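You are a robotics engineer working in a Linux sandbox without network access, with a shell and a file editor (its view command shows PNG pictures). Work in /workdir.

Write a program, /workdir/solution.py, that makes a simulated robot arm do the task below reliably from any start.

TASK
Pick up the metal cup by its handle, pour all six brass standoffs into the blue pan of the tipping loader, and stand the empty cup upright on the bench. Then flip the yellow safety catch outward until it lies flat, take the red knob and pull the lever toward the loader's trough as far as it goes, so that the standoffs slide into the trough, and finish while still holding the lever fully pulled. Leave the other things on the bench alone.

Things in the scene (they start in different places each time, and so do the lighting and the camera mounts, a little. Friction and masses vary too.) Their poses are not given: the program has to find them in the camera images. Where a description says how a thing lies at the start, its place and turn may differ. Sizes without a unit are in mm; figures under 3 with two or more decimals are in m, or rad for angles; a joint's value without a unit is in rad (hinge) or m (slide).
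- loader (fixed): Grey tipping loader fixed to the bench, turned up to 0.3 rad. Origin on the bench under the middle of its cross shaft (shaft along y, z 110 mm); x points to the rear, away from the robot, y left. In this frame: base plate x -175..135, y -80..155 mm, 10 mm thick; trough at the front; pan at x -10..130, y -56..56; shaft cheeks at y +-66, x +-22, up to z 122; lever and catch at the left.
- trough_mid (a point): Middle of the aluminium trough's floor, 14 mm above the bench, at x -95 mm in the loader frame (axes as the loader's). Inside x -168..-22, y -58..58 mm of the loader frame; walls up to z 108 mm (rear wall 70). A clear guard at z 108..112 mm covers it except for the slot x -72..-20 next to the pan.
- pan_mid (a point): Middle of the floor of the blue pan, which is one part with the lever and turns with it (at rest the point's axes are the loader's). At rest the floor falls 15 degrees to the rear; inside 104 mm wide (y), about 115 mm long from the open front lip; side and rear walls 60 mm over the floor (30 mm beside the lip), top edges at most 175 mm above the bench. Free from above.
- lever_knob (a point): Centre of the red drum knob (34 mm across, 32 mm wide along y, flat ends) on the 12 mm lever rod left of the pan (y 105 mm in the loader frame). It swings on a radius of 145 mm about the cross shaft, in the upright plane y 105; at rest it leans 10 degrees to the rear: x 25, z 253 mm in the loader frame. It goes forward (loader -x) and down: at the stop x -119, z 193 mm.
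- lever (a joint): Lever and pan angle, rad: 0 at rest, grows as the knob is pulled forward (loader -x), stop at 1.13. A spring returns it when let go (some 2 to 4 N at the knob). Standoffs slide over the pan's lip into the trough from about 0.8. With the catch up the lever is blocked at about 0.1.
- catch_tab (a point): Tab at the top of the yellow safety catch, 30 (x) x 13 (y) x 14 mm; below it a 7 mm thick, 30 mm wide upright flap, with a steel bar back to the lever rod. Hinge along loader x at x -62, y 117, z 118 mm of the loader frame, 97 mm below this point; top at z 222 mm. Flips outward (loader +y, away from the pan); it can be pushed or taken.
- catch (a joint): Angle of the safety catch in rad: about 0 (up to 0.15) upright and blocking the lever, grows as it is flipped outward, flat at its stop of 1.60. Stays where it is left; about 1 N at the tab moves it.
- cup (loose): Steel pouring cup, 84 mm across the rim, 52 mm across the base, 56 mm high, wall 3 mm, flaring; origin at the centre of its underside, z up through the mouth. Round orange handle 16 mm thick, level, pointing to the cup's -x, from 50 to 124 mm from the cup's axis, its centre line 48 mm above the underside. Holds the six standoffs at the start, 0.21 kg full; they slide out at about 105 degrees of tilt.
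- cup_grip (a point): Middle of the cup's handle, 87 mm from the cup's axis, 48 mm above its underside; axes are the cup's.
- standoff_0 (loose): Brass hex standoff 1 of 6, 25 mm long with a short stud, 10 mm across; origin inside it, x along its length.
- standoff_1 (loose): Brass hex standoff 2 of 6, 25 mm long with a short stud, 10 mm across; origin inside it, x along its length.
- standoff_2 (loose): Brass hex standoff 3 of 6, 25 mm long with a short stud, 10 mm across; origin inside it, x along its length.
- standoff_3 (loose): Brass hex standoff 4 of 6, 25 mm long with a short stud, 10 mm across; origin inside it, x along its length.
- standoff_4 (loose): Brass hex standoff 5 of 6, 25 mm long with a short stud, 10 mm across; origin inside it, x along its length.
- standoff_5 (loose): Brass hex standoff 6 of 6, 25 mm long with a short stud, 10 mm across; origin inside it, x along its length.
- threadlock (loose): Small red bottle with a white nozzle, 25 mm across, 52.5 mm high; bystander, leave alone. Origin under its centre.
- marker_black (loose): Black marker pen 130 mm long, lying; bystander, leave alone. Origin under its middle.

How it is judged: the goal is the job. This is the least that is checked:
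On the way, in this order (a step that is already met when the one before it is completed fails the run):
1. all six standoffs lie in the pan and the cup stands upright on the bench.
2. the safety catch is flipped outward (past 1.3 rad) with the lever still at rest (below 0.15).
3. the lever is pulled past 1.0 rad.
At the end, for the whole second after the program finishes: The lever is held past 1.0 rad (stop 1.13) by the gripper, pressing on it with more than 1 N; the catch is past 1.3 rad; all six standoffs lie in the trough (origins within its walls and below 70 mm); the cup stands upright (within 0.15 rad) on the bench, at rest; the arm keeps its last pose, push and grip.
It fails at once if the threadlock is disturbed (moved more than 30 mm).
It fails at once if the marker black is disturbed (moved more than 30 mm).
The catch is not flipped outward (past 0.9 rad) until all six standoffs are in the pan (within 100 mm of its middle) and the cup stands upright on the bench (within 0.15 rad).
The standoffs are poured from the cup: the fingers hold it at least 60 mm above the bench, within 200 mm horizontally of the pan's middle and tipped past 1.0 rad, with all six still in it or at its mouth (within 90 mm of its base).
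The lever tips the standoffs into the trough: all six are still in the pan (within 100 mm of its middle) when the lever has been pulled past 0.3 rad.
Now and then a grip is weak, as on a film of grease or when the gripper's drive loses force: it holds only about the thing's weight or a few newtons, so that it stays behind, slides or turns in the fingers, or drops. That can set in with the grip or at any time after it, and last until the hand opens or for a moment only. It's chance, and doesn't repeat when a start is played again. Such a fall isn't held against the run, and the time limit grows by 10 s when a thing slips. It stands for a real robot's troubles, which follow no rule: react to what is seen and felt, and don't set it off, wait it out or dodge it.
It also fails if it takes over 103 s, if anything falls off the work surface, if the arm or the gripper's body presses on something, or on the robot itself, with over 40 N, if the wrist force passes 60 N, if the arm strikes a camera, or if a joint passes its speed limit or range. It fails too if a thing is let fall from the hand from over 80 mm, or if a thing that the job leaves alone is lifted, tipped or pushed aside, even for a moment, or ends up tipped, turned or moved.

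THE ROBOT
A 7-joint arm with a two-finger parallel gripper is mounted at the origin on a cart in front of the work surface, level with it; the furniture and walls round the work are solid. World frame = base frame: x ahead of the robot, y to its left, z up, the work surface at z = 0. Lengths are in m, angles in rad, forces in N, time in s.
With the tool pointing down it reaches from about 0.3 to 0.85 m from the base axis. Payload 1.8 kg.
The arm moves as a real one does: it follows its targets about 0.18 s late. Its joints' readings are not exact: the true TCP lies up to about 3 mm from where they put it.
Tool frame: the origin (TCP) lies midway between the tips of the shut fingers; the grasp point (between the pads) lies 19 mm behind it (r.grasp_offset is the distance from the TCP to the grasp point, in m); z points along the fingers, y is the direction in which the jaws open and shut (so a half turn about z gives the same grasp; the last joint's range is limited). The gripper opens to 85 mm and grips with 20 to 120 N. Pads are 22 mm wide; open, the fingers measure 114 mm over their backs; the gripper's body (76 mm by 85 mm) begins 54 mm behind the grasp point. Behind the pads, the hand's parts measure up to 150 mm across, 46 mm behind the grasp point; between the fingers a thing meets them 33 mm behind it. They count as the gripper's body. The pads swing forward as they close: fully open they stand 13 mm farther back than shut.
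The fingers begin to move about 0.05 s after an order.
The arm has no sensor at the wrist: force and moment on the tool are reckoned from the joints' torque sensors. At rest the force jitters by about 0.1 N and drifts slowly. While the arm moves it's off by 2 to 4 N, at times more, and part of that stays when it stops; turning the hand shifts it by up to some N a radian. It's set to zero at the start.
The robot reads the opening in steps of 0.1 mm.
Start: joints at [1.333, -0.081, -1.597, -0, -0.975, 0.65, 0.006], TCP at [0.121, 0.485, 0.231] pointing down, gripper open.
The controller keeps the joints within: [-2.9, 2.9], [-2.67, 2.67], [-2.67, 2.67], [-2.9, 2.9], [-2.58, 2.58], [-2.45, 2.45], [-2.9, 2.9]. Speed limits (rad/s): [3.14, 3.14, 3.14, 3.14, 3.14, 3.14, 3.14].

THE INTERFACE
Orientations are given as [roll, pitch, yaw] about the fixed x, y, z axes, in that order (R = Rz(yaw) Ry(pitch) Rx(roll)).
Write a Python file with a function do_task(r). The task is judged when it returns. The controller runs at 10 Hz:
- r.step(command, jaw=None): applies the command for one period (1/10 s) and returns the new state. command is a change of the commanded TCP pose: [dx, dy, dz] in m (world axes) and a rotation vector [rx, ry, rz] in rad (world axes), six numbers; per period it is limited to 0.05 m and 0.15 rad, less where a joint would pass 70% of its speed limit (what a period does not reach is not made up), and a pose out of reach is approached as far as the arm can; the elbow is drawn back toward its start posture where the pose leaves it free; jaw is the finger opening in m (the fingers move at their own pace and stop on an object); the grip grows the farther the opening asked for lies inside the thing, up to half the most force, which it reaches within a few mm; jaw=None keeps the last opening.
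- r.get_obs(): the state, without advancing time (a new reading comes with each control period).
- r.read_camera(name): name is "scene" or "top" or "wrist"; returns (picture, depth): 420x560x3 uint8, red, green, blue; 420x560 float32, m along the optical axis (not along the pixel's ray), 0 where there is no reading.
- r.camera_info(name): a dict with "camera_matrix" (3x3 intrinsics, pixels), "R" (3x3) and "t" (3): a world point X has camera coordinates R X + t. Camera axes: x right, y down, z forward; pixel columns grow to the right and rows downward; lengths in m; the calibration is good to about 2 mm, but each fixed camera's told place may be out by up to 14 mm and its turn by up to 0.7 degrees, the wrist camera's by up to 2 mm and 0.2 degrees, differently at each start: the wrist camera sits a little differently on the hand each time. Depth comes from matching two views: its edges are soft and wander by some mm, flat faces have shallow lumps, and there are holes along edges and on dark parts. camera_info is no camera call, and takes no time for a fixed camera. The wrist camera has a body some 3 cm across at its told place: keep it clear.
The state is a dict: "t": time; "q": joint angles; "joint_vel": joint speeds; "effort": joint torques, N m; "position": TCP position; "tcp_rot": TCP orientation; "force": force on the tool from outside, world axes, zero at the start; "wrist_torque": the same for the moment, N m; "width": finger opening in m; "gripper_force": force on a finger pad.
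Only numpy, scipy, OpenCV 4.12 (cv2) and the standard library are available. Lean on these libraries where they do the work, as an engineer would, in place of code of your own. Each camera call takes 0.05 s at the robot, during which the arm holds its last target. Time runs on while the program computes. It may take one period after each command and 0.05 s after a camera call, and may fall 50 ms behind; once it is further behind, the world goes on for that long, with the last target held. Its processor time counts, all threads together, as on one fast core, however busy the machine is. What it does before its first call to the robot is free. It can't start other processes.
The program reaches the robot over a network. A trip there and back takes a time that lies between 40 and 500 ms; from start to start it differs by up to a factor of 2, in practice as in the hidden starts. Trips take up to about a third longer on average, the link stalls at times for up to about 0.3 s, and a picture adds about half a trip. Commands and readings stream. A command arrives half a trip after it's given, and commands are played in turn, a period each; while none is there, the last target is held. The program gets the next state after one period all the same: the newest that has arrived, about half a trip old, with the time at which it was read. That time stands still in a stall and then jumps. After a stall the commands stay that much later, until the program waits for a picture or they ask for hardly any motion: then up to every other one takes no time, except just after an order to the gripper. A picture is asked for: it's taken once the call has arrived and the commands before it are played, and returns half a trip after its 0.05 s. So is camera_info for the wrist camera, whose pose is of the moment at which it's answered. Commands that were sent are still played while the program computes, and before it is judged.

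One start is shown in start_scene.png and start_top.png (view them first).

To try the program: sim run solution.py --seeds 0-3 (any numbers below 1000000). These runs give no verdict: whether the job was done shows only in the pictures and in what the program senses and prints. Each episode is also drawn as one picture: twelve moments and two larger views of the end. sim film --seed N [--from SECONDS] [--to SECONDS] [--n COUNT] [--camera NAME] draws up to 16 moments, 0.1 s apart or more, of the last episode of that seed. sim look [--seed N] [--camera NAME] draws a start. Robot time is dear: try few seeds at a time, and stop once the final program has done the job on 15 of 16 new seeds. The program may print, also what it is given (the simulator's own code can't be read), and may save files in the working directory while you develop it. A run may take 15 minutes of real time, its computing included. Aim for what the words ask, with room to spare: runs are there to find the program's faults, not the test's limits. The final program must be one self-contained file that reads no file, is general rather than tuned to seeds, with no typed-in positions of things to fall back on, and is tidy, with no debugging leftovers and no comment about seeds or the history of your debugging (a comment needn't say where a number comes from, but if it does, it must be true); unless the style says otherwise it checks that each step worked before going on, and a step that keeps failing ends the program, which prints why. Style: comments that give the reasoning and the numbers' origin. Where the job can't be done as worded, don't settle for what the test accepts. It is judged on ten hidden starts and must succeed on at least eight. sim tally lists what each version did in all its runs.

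View /workdir/start_scene.png

View /workdir/start_top.png

```bash
cd /workdir; ls -la; sim --help; sim run --help; sim look --help; sim film --help; nproc; python3 -c "import numpy,scipy,cv2;print(numpy.__version__,scipy.__version__,cv2.__version__)"; python3 -c "import matplotlib"
```

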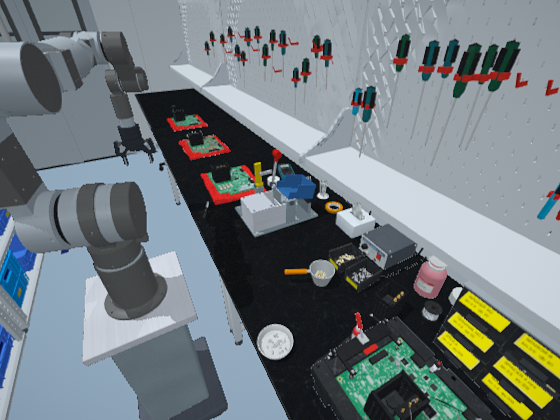

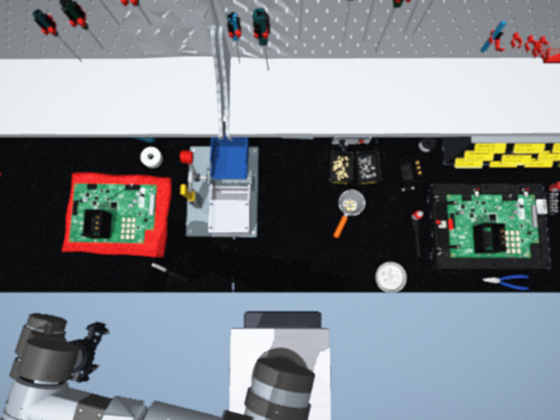

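```text
total 684
drwxr-xr-x  3 agent agent   4096 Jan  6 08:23 .
drwxr-xr-x 23 root  root    4096 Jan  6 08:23 ..
drwxr-xr-x  2 agent agent   4096 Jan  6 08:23 pics
-rw-r--r--  1 agent agent 343708 Jan  1  1970 start_scene.png
-rw-r--r--  1 agent agent 339984 Jan  1  1970 start_top.png
usage: sim [-h] {run,look,film,tally} ...

positional arguments:
  {run,look,film,tally}

options:
  -h, --help            show this help message and exit
usage: sim run [-h] [--seeds SEEDS] [--film] program

positional arguments:
  program

options:
  -h, --help     show this help message and exit
  --seeds SEEDS
  --film
usage: sim look [-h] [--seed SEED] [--camera CAMERA]

options:
  -h, --help       show this help message and exit
  --seed SEED
  --camera CAMERA
usage: sim film [-h] [--seed SEED] [--from START] [--to STOP] [--n N]
                [--camera CAMERA]

options:
  -h, --help       show this help message and exit
  --seed SEED
  --from START
  --to STOP
  --n N
  --camera CAMERA
4
2.3.5 1.16.1 4.12.0
Traceback (most recent call last):
  File "<string>", line 1, in <module>
    import matplotlib
ModuleNotFoundError: No module named 'matplotlib'
```

```bash
cd /workdir; mkdir -p dev; cat > dev/probe.py <<'E'
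import numpy as np, pickle, time, os
def do_task(r):
    o=r.get_obs(); print(o, r.grasp_offset, [a for a in dir(r) if not a.startswith('__')])
    d={'obs':o}
    for n in ['scene','top','wrist']:
        d[n]=(r.read_camera(n), r.camera_info(n))
        print(n,d[n][1], r.get_obs()['t'])
    k=len([f for f in os.listdir('/workdir/dev') if f.startswith('p0_')])
    pickle.dump(d,open('/workdir/dev/p0_%d.pkl'%k,'wb'))
E
sim run dev/probe.py --seeds 0-2; ls pics dev; sim tally
```

```bash
cd /workdir; for s in 1 2 3 4 5 6 7 8; do sim look --seed $s --camera top; done; ls pics
```

```text
seed 0: ran (2.01 s)
  peaks (forces smoothed over 0.04 s; joint_speed as a share of its limit): {'wrist_N': 0.89, 'joint_speed': 0.01}
  printed:
    {'t': 0.0, 'q': array([ 1.33314989e+00, -7.57504521e-02, -1.60896776e+00,  1.29776578e-03,
           -9.77219169e-01,  6.50345305e-01,  6.23031047e-03]), 'joint_vel': array([-0.0024995 ,  0.01921513, -0.03409602,  0.00421904, -0.01078056,
            0.0097818 ,  0.00077651]), 'effort': array([-1.78382513e-03, -3.40452963e+01,  3.69541316e+01, -1.72572378e+00,
            2.16654525e+00,  3.49214710e-02,  3.59081193e-03]), 'position': array([0.1186959 , 0.47927146, 0.22220665]), 'tcp_rot': array([-3.14041516,  0.01919679,  1.32699208]), 'force': array([0., 0., 0.]), 'wrist_torque': array([-0.00416112, -0.00269157, -0.00625898]), 'gripper_force': 0.0, 'width': 0.085377} 0.0187 ['MotionError', 'camera_info', 'get_obs', 'grasp_offset', 'read_camera', 'step']
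    scene {'camera_matrix': array([[278.67941254,   0.        , 281.32478166],
           [  0.        , 278.67941254, 210.01091171],
           [  0.        ,   0.        ,   1.        ]]), 'R': array([[ 0.89120928, -0.45243944, -0.03231983],
           [-0.27915727, -0.49092793, -0.82526419],
           [ 0.35751536,  0.74450542, -0.56382128]]), 't': array([-0.45016348,  0.25621669,  0.90366297])} 0.1417
    top {'camera_matrix': array([[442.1655633 ,   0.        , 285.15997411],
           [  0.        , 442.1655633 , 212.38478734],
           [  0.        ,   0.        ,   1.        ]]), 'R': array([[-0.00306553, -0.9999942 ,  0.00148551],
           [-0.98849047,  0.00280557, -0.15125715],
           [ 0.1512521 , -0.00193209, -0.98849333]]), 't': array([-0.00884682,  0.53921523,  1.39955414])} 0.375
    wrist {'camera_matrix': array([[291.94167747,   0.        , 279.58132684],
           [  0.        , 291.94167747, 212.55399177],
           [  0.        ,   0.        ,   1.        ]]), 'R': array([[ 0.97040773, -0.241466  , -0.00173222],
           [-0.22870216, -0.92136685,  0.31429039],
           [-0.07748645, -0.30459367, -0.94932531]]), 't': array([0.02431045, 0.42904427, 0.52487327])} 0.6667
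seed 1: ran (2.07 s)
  peaks (forces smoothed over 0.04 s; joint_speed as a share of its limit): {'wrist_N': 0.89, 'joint_speed': 0.01}
  printed:
    {'t': 0.0, 'q': array([ 1.33316908e+00, -7.57328593e-02, -1.60899453e+00,  1.27865760e-03,
           -9.77213746e-01,  6.50396081e-01,  6.19236687e-03]), 'joint_vel': array([-0.00224539,  0.01986047, -0.03078071,  0.00572232, -0.01056243,
            0.0084628 ,  0.00127435]), 'effort': array([-1.26218363e-03, -3.40414148e+01,  3.69559976e+01, -1.72110328e+00,
            2.17000285e+00,  3.64122421e-02,  3.53003795e-03]), 'position': array([0.11868841, 0.47924524, 0.22218514]), 'tcp_rot': array([-3.14043408,  0.01928634,  1.32704819]), 'force': array([0., 0., 0.]), 'wrist_torque': array([ 0.00617643, -0.01413138,  0.00418091]), 'gripper_force': 0.0, 'width': 0.085377} 0.0187 ['MotionError', 'camera_info', 'get_obs', 'grasp_offset', 'read_camera', 'step']
    scene {'camera_matrix': array([[278.67941254,   0.        , 281.32478166],
           [  0.        , 278.67941254, 210.01091171],
           [  0.        ,   0.        ,   1.        ]]), 'R': array([[ 0.89198413, -0.45205948, -0.00255895],
           [-0.25614746, -0.50073863, -0.82683088],
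           [ 0.37249537,  0.73817549, -0.5624448 ]]), 't': array([-0.47917416,  0.2577924 ,  0.87028024])} 0.1583
    top {'camera_matrix': array([[442.1655633 ,   0.        , 285.15997411],
           [  0.        , 442.1655633 , 212.38478734],
           [  0.        ,   0.        ,   1.        ]]), 'R': array([[-0.01887553, -0.99982127, -0.00106867],
           [-0.99164315,  0.01885755, -0.12762543],
           [ 0.12762277, -0.00134926, -0.99182186]]), 't': array([-0.00789578,  0.49445837,  1.40256083])} 0.3667
    wrist {'camera_matrix': array([[291.94167747,   0.        , 279.58132684],
           [  0.        , 291.94167747, 212.55399177],
           [  0.        ,   0.        ,   1.        ]]), 'R': array([[ 0.97041227, -0.24144817, -0.00167691],
           [-0.22878083, -0.92167662,  0.31332339],
           [-0.07719693, -0.30366921, -0.94964501]]), 't': array([0.02427295, 0.4296011 , 0.52494562])} 0.7167
seed 2: ran (2.07 s)
  peaks (forces smoothed over 0.04 s; joint_speed as a share of its limit): {'wrist_N': 0.89, 'joint_speed': 0.01}
  printed:
    {'t': 0.0, 'q': array([ 1.33319492e+00, -7.57322023e-02, -1.60898218e+00,  1.29597564e-03,
           -9.77234632e-01,  6.50411482e-01,  6.20516030e-03]), 'joint_vel': array([ 0.00032142,  0.02055379, -0.03161552,  0.00295221, -0.01077694,
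            0.00757614,  0.0007372 ]), 'effort': array([-1.85384902e-03, -3.40449776e+01,  3.69501963e+01, -1.72576612e+00,
            2.16760863e+00,  3.51849035e-02, -6.07652828e-04]), 'position': array([0.11866652, 0.47924129, 0.22218952]), 'tcp_rot': array([-3.14041717,  0.01931106,  1.32706226]), 'force': array([0., 0., 0.]), 'wrist_torque': array([ 0.00155551,  0.00811521, -0.00441985]), 'gripper_force': 0.0, 'width': 0.085377} 0.0187 ['MotionError', 'camera_info', 'get_obs', 'grasp_offset', 'read_camera', 'step']
    scene {'camera_matrix': array([[278.67941254,   0.        , 281.32478166],
           [  0.        , 278.67941254, 210.01091171],
           [  0.        ,   0.        ,   1.        ]]), 'R': array([[ 0.89638514, -0.44327336,  0.0015522 ],
           [-0.25127149, -0.51099844, -0.82203603],
           [ 0.36517984,  0.73647086, -0.56943337]]), 't': array([-0.45878174,  0.23656421,  0.89893865])} 0.2333
    top {'camera_matrix': array([[442.1655633 ,   0.        , 285.15997411],
           [  0.        , 442.1655633 , 212.38478734],
           [  0.        ,   0.        ,   1.        ]]), 'R': array([[-0.03039947, -0.99949412, -0.00934765],
           [-0.98804474,  0.03146273, -0.15092277],
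           [ 0.15114052,  0.00464792, -0.98850136]]), 't': array([-0.00346097,  0.52683889,  1.42894579])} 0.4417
    wrist {'camera_matrix': array([[291.94167747,   0.        , 279.58132684],
           [  0.        , 291.94167747, 212.55399177],
           [  0.        ,   0.        ,   1.        ]]), 'R': array([[ 0.9704128 , -0.24144603, -0.00167766],
           [-0.22878013, -0.92168338,  0.31330401],
           [-0.07719228, -0.3036504 , -0.9496514 ]]), 't': array([0.02427265, 0.42961441, 0.52494651])} 0.725
3 run
dev:
p0_0.pkl
p0_1.pkl
p0_2.pkl
probe.py

pics:
version 1, dev/probe.py: 3 runs, on seeds 0-2; peak wrist force 1 N, highest fall 0 mm, largest shift of a thing to be left alone 0 mm
The program as it stands hasn't run.
```

```text
picture: /workdir/pics/look_1.png
picture: /workdir/pics/look_2.png
picture: /workdir/pics/look_3.png
picture: /workdir/pics/look_4.png
picture: /workdir/pics/look_5.png
picture: /workdir/pics/look_6.png
picture: /workdir/pics/look_7.png
picture: /workdir/pics/look_8.png
look_1.png
look_2.png
look_3.png
look_4.png
look_5.png
look_6.png
look_7.png
look_8.png
```

```bash
cd /workdir; python3 -c "
import cv2,numpy as np
ims=[cv2.imread(f'pics/look_{i}.png') for i in range(1,9)]
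print(ims[0].shape)
ims=[cv2.resize(i[110:310,60:500],None,fx=2,fy=2,interpolation=cv2.INTER_CUBIC) for i in ims]
cv2.imwrite('dev/m.png',np.vstack([np.hstack(ims[i:i+2]) for i in range(0,8,2)]))
import pickle
d=pickle.load(open('dev/p0_0.pkl','rb'))
rows=[]
for n in ['scene','top','wrist']:
    (im,dp),ci=d[n]
    c=cv2.applyColorMap(np.clip(dp/ (1.7 if n!='wrist' else 1.2)*255,0,255).astype(np.uint8),cv2.COLORMAP_TURBO); c[dp==0]=0
    rows.append(np.hstack([im[...,::-1],c]))
    print(n,-ci['R'].T@ci['t'])
cv2.imwrite('dev/d.png',np.vstack(rows))
"
```

View /workdir/dev/m.png

View /workdir/dev/d.png

```text
(420, 560, 3)
scene [ 0.16927326 -0.72994815  0.70140912]
top [ 0.31117851 -0.01532622  1.45418752]
wrist [0.11525392 0.56122377 0.36394861]
```

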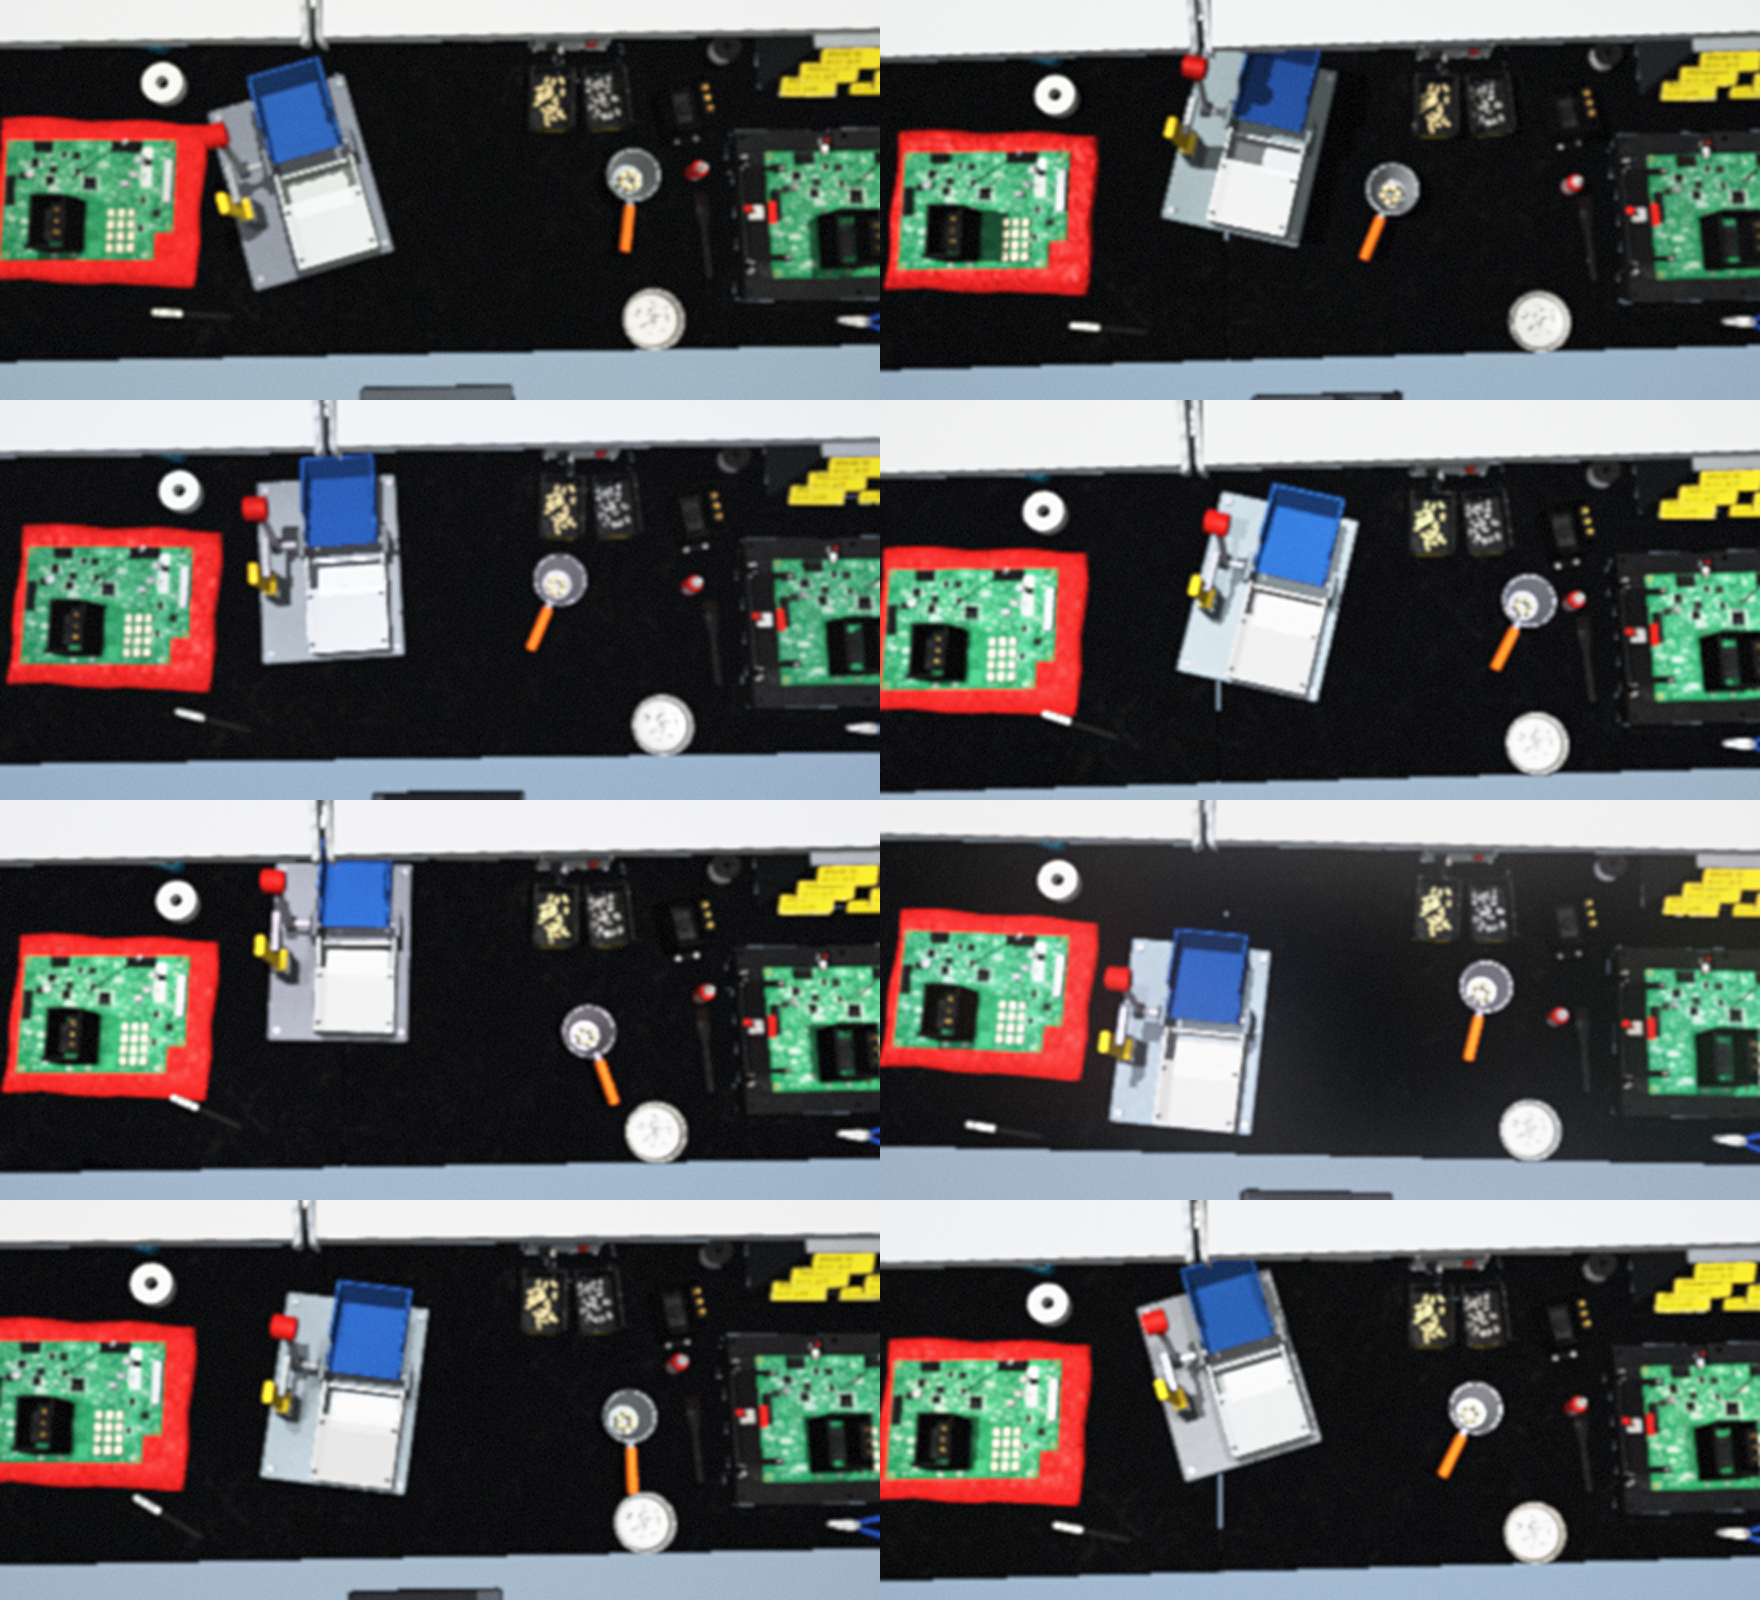

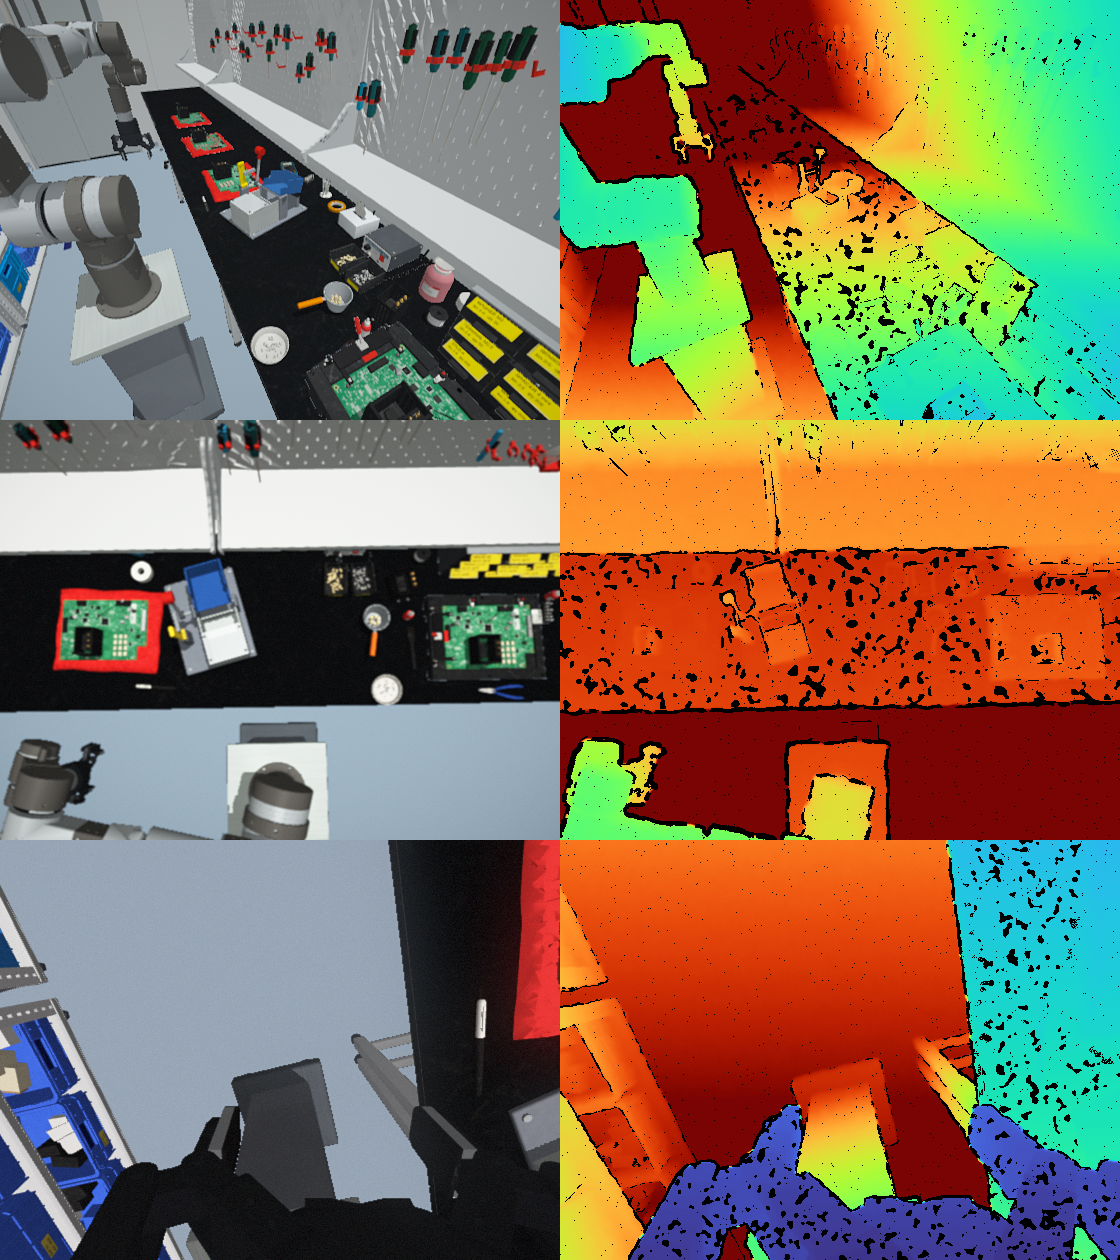

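```bash
cd /workdir; cat > dev/u.py <<'E'
import numpy as np, cv2, pickle
from scipy.spatial.transform import Rotation as Ro
def cloud(dp,ci):
    K=ci['camera_matrix'];v,u=np.mgrid[:dp.shape[0],:dp.shape[1]]
    P=np.stack([(u-K[0,2])/K[0,0]*dp,(v-K[1,2])/K[1,1]*dp,dp],-1)
    return (P-ci['t'])@ci['R']
def ortho(P,C,ax,lo,hi,s,key):
    n=((np.array(hi)-lo)*s).astype(int)
    im=np.full((n[1],n[0],3),90,np.uint8)
    o=np.argsort(key);P=P[o];C=C[o]
    u=((P[:,ax[0]]-lo[0])*s).astype(int);v=n[1]-1-((P[:,ax[1]]-lo[1])*s).astype(int)
    k=(u>=0)&(u<n[0]-1)&(v>=0)&(v<n[1]-1)
    for a in (0,1):
        for b in (0,1): im[v[k]+a,u[k]+b]=C[k][:,::-1]
    for g in np.arange(np.ceil(lo[0]*10),hi[0]*10)/10:
        x=int((g-lo[0])*s);cv2.line(im,(x,0),(x,n[1]),(0,160,160),1);cv2.putText(im,'%.1f'%g,(x,12),0,.4,(0,255,255))
    for g in np.arange(np.ceil(lo[1]*10),hi[1]*10)/10:
        y=n[1]-1-int((g-lo[1])*s);cv2.line(im,(0,y),(n[0],y),(0,160,160),1);cv2.putText(im,'%.1f'%g,(0,y),0,.4,(0,255,255))
    return im
E
cd dev; python3 -c "
from u import *
d=pickle.load(open('p0_0.pkl','rb'))
Ps=[];Cs=[]
for n in ['scene','top']:
    (im,dp),ci=d[n]; P=cloud(dp,ci)[dp>0];Ps.append(P);Cs.append(im[dp>0])
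P=np.vstack(Ps);C=np.vstack(Cs)
k=(abs(P[:,1])<.7)
a=ortho(P[k],C[k],(0,2),(-.3,-.1),(1.2,.9),900,-P[k,1])
k=P[:,2]<.25
h=cv2.applyColorMap(np.clip(P[k,2]/.2*255+20,0,255).astype(np.uint8)[:,None],cv2.COLORMAP_TURBO)[:,0,::-1]
b=ortho(P[k],h,(1,0),(-.75,.1),(.75,1.1),900,P[k,2])
cv2.imwrite('d.png',np.vstack([a[:,:1349],b[:,:1349]]))
o=d['obs'];R=Ro.from_euler('xyz',o['tcp_rot']).as_matrix();ci=d['wrist'][1]
print(R.T@(-ci['R'].T@ci['t']-o['position']), R.T@ci['R'].T)
"
```

View /workdir/dev/d.png

```text
[ 0.07597781 -0.02328376 -0.14322848] [[-7.77543512e-05 -9.55512272e-01 -2.94951338e-01]
 [ 9.99999862e-01  7.91236879e-05 -5.19943379e-04]
 [ 5.20149917e-04 -2.94951338e-01  9.55512134e-01]]
```

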